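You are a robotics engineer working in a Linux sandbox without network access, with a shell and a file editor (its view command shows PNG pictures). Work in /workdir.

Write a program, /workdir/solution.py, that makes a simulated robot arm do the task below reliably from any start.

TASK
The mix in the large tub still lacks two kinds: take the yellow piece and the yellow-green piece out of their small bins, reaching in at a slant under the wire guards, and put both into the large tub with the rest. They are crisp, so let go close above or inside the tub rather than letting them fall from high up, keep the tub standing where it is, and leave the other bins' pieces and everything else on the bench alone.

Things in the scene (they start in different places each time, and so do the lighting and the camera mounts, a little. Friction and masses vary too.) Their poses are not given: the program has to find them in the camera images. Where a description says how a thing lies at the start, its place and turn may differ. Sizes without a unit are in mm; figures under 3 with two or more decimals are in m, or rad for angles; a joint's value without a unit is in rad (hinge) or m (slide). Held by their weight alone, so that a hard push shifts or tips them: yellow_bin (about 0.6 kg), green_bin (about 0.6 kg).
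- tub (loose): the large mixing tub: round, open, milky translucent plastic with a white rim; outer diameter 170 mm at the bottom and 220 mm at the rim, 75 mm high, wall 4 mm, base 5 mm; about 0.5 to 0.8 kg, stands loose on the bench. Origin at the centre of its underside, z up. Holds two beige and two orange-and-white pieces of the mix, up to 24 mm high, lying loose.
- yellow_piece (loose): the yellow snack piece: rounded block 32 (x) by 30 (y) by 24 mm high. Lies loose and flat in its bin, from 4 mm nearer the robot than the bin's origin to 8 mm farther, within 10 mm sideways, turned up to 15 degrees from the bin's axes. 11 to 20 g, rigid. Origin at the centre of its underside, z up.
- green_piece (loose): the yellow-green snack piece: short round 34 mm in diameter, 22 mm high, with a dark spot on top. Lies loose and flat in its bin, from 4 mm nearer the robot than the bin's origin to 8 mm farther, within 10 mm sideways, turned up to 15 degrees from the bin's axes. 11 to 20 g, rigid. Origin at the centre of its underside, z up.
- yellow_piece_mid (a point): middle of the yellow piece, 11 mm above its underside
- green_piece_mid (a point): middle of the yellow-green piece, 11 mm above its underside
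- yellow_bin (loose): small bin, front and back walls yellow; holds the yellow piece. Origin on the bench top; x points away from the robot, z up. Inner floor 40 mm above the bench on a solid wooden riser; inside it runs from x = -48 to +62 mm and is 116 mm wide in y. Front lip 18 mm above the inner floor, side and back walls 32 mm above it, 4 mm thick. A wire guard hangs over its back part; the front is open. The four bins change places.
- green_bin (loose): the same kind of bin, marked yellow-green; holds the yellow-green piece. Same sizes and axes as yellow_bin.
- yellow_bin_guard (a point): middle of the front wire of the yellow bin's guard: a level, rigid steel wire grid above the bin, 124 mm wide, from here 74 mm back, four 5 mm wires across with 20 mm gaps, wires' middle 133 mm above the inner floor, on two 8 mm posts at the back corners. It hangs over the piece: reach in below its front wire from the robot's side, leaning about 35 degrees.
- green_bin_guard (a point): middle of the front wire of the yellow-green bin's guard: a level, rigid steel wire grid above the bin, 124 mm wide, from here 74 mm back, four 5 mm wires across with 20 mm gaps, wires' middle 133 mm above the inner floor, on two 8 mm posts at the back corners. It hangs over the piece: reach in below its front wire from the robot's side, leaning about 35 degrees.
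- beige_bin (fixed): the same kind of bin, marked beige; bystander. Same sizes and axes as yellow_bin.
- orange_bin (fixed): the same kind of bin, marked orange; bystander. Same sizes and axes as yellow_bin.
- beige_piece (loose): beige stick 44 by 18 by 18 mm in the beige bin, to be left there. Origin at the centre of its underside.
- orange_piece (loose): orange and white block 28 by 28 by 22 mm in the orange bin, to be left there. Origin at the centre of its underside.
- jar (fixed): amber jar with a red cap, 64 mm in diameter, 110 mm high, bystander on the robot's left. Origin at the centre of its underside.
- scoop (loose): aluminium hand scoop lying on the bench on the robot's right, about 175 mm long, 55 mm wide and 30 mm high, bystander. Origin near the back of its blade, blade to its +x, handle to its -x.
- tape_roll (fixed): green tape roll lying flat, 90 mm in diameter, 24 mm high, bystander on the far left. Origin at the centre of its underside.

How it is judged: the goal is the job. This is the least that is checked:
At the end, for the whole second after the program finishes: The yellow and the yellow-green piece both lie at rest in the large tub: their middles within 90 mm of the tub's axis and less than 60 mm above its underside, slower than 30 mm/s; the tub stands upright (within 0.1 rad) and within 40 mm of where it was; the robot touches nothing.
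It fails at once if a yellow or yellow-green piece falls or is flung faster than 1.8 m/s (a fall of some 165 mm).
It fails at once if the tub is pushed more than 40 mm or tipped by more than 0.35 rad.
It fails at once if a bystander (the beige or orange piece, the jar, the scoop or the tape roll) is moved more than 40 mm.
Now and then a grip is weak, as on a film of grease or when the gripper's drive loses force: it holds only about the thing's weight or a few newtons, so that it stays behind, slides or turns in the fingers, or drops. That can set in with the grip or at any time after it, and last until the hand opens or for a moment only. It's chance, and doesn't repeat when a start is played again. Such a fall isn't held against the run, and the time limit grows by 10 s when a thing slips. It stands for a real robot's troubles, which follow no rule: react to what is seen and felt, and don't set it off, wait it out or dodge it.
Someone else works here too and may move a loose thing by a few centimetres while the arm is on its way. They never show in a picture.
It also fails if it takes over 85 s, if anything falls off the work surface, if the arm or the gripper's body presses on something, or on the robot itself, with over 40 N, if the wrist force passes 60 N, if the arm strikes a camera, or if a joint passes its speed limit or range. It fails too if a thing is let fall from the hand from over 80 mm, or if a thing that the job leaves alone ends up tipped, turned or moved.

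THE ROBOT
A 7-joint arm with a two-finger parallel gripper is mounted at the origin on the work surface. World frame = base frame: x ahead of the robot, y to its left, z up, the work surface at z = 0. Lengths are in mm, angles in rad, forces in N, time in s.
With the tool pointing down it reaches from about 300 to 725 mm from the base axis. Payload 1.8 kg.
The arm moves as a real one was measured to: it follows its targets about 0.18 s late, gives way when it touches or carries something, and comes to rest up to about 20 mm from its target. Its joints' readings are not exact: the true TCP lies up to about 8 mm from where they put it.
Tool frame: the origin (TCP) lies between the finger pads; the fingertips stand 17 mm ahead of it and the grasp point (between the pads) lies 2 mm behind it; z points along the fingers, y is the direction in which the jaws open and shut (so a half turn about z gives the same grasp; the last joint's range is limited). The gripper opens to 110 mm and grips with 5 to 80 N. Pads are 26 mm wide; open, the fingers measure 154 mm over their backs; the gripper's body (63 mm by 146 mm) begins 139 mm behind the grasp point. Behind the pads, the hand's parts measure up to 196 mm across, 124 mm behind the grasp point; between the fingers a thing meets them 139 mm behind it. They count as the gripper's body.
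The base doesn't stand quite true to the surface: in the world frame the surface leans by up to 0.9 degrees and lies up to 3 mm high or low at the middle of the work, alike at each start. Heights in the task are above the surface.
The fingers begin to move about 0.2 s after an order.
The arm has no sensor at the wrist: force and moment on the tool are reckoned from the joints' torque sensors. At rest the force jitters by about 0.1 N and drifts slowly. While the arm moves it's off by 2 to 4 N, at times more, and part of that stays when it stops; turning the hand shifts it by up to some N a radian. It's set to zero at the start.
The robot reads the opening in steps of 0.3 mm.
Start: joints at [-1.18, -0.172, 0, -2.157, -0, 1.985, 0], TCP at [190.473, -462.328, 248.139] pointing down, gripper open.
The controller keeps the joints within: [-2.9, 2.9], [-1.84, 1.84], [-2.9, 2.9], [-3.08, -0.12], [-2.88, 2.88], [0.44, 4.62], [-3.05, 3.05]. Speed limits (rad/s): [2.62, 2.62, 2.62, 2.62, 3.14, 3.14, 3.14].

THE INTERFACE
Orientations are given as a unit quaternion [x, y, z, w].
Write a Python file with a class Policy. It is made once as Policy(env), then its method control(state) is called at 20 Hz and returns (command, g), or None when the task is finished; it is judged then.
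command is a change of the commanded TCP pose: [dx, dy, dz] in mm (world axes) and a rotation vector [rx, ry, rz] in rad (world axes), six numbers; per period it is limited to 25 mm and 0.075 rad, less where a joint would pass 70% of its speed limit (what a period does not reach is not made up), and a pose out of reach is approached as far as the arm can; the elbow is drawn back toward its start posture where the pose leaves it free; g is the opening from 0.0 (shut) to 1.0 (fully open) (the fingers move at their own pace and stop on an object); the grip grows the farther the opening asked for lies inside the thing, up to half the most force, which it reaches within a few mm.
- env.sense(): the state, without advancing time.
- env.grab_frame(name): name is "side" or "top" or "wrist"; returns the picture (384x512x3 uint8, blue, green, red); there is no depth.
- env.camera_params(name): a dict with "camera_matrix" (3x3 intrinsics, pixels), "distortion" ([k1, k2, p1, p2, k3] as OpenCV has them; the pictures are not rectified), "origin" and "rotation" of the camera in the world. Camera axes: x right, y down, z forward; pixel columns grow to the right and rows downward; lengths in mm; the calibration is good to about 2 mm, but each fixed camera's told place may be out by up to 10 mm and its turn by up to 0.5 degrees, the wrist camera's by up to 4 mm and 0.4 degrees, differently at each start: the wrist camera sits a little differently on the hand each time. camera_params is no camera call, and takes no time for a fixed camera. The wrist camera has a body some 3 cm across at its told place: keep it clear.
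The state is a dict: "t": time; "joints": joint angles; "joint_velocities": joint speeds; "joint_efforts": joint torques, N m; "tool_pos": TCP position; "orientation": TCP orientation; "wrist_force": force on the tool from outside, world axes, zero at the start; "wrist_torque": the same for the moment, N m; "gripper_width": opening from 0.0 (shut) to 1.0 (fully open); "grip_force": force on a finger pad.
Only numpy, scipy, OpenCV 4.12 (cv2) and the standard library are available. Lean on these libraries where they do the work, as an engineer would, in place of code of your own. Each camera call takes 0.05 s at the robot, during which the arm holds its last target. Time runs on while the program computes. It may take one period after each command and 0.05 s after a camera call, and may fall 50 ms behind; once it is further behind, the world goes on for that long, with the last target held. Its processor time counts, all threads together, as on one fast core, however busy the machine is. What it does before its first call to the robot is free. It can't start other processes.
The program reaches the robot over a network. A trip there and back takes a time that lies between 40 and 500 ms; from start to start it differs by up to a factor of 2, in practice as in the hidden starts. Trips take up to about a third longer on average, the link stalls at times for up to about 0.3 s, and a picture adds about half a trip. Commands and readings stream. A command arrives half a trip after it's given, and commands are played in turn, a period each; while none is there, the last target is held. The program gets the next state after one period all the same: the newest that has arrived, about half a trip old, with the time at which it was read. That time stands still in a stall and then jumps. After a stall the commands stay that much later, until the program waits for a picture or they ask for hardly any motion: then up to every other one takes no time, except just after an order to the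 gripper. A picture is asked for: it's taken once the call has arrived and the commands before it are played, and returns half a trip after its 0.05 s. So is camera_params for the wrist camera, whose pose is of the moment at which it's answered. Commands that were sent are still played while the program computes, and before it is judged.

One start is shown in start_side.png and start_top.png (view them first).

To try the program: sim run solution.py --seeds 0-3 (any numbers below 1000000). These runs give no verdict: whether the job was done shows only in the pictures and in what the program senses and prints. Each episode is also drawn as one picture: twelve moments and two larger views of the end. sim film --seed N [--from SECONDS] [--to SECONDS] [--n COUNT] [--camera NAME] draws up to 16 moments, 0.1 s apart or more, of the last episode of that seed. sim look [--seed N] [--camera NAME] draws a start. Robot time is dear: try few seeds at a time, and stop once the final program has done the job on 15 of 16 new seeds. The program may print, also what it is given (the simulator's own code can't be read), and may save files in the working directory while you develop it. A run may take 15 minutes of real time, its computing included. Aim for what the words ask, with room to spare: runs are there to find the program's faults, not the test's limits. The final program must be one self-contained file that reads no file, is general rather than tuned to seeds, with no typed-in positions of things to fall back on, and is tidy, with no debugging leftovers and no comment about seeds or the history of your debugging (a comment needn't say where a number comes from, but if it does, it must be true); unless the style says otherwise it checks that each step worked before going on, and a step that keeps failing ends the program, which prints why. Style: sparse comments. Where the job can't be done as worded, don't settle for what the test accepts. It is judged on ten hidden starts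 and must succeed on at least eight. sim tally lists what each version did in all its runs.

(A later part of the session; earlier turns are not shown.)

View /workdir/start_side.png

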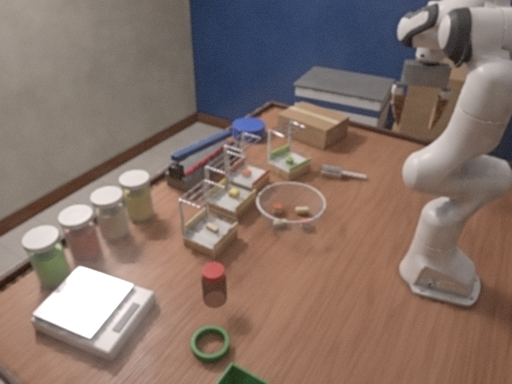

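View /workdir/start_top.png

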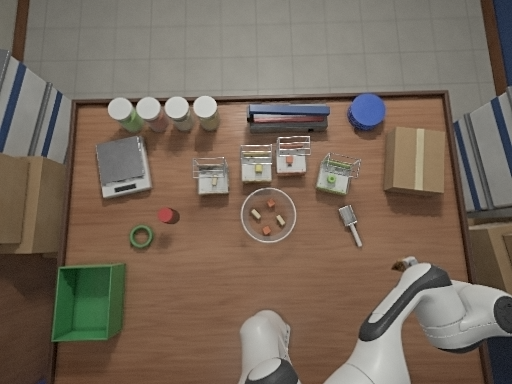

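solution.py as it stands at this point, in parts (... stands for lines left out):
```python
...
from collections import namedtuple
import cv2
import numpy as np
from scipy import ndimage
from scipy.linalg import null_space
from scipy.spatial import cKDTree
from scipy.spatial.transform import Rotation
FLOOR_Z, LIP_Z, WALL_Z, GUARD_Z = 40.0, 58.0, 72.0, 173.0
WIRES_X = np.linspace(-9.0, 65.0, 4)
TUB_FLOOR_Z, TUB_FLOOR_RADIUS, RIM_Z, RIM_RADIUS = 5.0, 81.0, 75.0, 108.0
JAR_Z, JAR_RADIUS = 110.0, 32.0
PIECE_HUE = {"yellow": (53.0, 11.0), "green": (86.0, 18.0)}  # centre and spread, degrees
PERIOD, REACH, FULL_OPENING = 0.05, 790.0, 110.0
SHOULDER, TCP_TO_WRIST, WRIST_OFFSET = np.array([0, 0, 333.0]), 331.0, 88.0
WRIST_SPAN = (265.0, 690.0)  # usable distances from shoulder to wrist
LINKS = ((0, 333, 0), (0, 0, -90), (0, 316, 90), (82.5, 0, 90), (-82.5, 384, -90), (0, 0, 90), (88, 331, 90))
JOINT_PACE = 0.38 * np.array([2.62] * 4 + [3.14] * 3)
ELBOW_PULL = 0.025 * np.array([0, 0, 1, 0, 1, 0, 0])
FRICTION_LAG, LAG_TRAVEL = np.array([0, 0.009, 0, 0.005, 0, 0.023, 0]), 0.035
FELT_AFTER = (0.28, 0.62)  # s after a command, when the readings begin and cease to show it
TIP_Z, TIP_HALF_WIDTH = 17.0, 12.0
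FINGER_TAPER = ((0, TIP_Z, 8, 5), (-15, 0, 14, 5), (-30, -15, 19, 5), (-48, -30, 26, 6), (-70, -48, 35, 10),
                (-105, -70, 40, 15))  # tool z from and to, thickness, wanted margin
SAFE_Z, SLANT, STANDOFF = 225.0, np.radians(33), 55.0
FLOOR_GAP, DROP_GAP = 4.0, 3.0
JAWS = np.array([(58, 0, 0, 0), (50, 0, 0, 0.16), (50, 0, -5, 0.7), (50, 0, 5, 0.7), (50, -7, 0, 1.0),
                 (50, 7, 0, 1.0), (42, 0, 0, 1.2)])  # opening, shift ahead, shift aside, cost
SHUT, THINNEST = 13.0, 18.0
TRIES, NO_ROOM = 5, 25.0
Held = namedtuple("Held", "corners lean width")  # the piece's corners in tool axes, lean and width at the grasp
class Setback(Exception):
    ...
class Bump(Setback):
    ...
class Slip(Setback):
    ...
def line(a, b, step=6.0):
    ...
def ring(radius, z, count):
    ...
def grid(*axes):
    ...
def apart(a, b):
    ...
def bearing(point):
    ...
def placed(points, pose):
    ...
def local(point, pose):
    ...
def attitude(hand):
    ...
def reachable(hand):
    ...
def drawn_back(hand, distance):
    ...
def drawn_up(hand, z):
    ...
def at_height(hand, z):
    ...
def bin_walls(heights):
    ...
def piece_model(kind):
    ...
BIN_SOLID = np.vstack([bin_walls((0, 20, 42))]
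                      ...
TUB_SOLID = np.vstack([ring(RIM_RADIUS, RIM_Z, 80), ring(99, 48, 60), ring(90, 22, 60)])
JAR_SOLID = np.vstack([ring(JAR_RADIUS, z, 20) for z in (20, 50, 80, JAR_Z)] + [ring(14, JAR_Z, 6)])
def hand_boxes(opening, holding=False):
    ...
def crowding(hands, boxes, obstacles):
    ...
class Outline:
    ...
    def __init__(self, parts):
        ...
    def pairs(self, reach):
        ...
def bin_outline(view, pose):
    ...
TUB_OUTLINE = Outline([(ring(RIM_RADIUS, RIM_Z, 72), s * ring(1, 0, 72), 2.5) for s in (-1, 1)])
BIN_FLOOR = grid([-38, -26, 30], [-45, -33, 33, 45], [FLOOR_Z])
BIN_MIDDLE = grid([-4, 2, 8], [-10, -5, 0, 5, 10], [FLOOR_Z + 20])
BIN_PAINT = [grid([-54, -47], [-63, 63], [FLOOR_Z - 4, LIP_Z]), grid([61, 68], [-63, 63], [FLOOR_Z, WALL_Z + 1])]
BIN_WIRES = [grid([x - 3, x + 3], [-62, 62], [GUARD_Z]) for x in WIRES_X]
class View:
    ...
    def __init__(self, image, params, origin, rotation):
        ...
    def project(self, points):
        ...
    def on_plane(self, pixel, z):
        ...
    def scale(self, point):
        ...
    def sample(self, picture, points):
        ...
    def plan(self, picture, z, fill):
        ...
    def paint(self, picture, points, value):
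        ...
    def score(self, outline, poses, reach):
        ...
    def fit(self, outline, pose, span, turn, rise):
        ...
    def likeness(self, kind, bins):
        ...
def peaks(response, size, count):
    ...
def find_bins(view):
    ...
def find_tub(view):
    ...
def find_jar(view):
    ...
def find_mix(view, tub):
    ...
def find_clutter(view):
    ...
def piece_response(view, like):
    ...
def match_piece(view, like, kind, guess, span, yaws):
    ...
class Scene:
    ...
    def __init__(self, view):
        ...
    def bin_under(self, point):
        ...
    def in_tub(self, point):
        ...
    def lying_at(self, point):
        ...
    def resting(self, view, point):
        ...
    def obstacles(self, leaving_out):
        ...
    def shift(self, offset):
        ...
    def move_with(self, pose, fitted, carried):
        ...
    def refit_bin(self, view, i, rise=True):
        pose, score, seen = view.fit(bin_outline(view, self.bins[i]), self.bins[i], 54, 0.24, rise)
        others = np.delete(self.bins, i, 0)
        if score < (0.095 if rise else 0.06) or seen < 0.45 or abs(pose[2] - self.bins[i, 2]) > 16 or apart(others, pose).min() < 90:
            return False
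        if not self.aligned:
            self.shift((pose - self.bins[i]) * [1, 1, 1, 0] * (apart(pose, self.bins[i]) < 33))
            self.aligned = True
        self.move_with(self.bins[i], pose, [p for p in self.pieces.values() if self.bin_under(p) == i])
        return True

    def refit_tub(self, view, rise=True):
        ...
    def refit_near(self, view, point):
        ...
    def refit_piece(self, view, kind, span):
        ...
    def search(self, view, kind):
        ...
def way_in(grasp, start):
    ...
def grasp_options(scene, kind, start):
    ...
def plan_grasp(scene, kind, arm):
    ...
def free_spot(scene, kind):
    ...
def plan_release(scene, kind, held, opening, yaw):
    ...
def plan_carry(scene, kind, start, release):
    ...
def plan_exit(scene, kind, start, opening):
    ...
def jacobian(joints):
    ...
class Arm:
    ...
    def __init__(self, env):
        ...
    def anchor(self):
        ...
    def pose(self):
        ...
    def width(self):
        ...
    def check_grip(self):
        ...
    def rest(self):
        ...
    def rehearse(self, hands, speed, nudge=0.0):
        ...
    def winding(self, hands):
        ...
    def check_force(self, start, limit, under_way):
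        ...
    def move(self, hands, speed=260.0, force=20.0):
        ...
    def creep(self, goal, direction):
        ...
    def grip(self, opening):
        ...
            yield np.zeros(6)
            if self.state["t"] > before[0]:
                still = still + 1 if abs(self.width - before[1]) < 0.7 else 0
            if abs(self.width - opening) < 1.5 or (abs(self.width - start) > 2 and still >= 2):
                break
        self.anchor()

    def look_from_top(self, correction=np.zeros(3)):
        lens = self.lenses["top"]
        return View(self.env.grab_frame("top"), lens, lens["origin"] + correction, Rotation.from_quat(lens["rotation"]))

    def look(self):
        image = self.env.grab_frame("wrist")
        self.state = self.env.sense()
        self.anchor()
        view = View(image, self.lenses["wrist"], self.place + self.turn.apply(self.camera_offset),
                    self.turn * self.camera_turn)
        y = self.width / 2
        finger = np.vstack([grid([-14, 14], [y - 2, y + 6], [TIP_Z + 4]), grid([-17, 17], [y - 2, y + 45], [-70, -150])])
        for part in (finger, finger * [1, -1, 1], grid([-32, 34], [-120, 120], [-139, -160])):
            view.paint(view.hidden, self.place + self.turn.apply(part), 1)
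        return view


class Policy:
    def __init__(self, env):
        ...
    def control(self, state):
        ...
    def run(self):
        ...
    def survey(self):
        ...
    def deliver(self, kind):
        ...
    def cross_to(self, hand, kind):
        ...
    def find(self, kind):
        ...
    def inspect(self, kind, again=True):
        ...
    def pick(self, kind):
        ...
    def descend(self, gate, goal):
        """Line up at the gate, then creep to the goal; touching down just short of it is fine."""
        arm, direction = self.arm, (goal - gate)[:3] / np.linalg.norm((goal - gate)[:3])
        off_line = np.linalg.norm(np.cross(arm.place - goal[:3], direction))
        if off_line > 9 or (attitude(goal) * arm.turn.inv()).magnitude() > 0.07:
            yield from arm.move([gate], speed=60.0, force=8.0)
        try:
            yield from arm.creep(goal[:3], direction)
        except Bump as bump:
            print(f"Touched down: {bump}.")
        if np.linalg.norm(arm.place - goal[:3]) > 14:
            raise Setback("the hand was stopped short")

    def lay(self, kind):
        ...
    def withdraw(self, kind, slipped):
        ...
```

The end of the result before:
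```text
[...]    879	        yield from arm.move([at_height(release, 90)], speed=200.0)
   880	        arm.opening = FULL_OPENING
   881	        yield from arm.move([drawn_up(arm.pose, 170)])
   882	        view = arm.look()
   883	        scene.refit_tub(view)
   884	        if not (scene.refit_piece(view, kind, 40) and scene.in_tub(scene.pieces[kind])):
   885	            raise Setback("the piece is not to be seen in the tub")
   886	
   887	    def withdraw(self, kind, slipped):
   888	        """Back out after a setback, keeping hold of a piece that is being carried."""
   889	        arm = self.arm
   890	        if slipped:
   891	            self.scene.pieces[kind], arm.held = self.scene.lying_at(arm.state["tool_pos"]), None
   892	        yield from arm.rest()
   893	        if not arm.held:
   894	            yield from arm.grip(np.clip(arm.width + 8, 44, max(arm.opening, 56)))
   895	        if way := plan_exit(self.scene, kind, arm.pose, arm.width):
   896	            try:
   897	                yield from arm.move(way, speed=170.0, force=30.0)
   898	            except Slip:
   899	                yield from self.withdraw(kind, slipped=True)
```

```bash
cd /workdir && python3 - <<'E'
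s=open('solution.py').read()
def rep(a,b):
    global s
    assert s.count(a)==1,(a,s.count(a))
    s=s.replace(a,b)
rep('''        others = np.delete(self.bins, i, 0)
        if score < (0.095 if rise else 0.06) or seen < 0.45 or abs(pose[2] - self.bins[i, 2]) > 16 or apart(others, pose).min() < 90:
            return False
''','''        plausible = abs(pose[2] - self.bins[i, 2]) <= 16 and apart(np.delete(self.bins, i, 0), pose).min() >= 90
        if score < (0.095 if rise else 0.06) or seen < 0.45 or not plausible:
            return False
''')
rep('''        finger = np.vstack([grid([-14, 14], [y - 2, y + 6], [TIP_Z + 4]), grid([-17, 17], [y - 2, y + 45], [-70, -150])])
''','''        finger = np.vstack([grid([-14, 14], [y - 2, y + 6], [TIP_Z + 4]),
                            grid([-17, 17], [y - 2, y + 45], [-70, -150])])
''')
rep('''    def look_from_top(self, correction=np.zeros(3)):
        lens = self.lenses["top"]
        return View(self.env.grab_frame("top"), lens, lens["origin"] + correction, Rotation.from_quat(lens["rotation"]))
''','''    def look_from_top(self, correction=0.0):
        lens = self.lenses["top"]
        origin = np.add(lens["origin"], correction)
        return View(self.env.grab_frame("top"), lens, origin, Rotation.from_quat(lens["rotation"]))
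''')
rep('''FELT_AFTER = (0.28, 0.62)  # s after a command, when the readings begin and cease to show it''','''FELT_AFTER = (0.28, 0.62)  # s after a command, when the readings begin to show it and when they show it in full''')
rep('''print(f"Touched down: {bump}.")''','''print(f"On the way down {bump}.")''')
open('solution.py','w').write(s)
E
awk 'length>120' solution.py; python3 -m pyflakes solution.py 2>&1 | head; sim run solution.py --seeds 300-303
```

```text
seed 300: ran (39.17 s, 0.85 s of it while the program computed)
  peaks (forces smoothed over 0.04 s; joint_speed as a share of its limit): {'wrist_N': 1.92, 'joint_speed': 0.41}
  printed:
    Both pieces lie in the tub.
seed 301: ran (44.4 s, 0.98 s of it while the program computed)
  peaks (forces smoothed over 0.04 s; joint_speed as a share of its limit): {'wrist_N': 2.67, 'joint_speed': 0.45}
  printed:
    Both pieces lie in the tub.
seed 302: ran (46.54 s, 1.74 s of it while the program computed)
  peaks (forces smoothed over 0.04 s; joint_speed as a share of its limit): {'wrist_N': 2.99, 'joint_speed': 0.44}
  printed:
    Both pieces lie in the tub.
seed 303: ran (45.18 s, 0.91 s of it while the program computed)
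  peaks (forces smoothed over 0.04 s; joint_speed as a share of its limit): {'wrist_N': 2.56, 'joint_speed': 0.43}
  printed:
    Both pieces lie in the tub.
seed 300 drawn, picture: /workdir/pics/film_40_300.png
seed 301 drawn, picture: /workdir/pics/film_40_301.png
seed 302 drawn, picture: /workdir/pics/film_40_302.png
seed 303 drawn, picture: /workdir/pics/film_40_303.png
4 run
```

View /workdir/pics/film_40_300.png

View /workdir/pics/film_40_301.png

View /workdir/pics/film_40_302.png

View /workdir/pics/film_40_303.png

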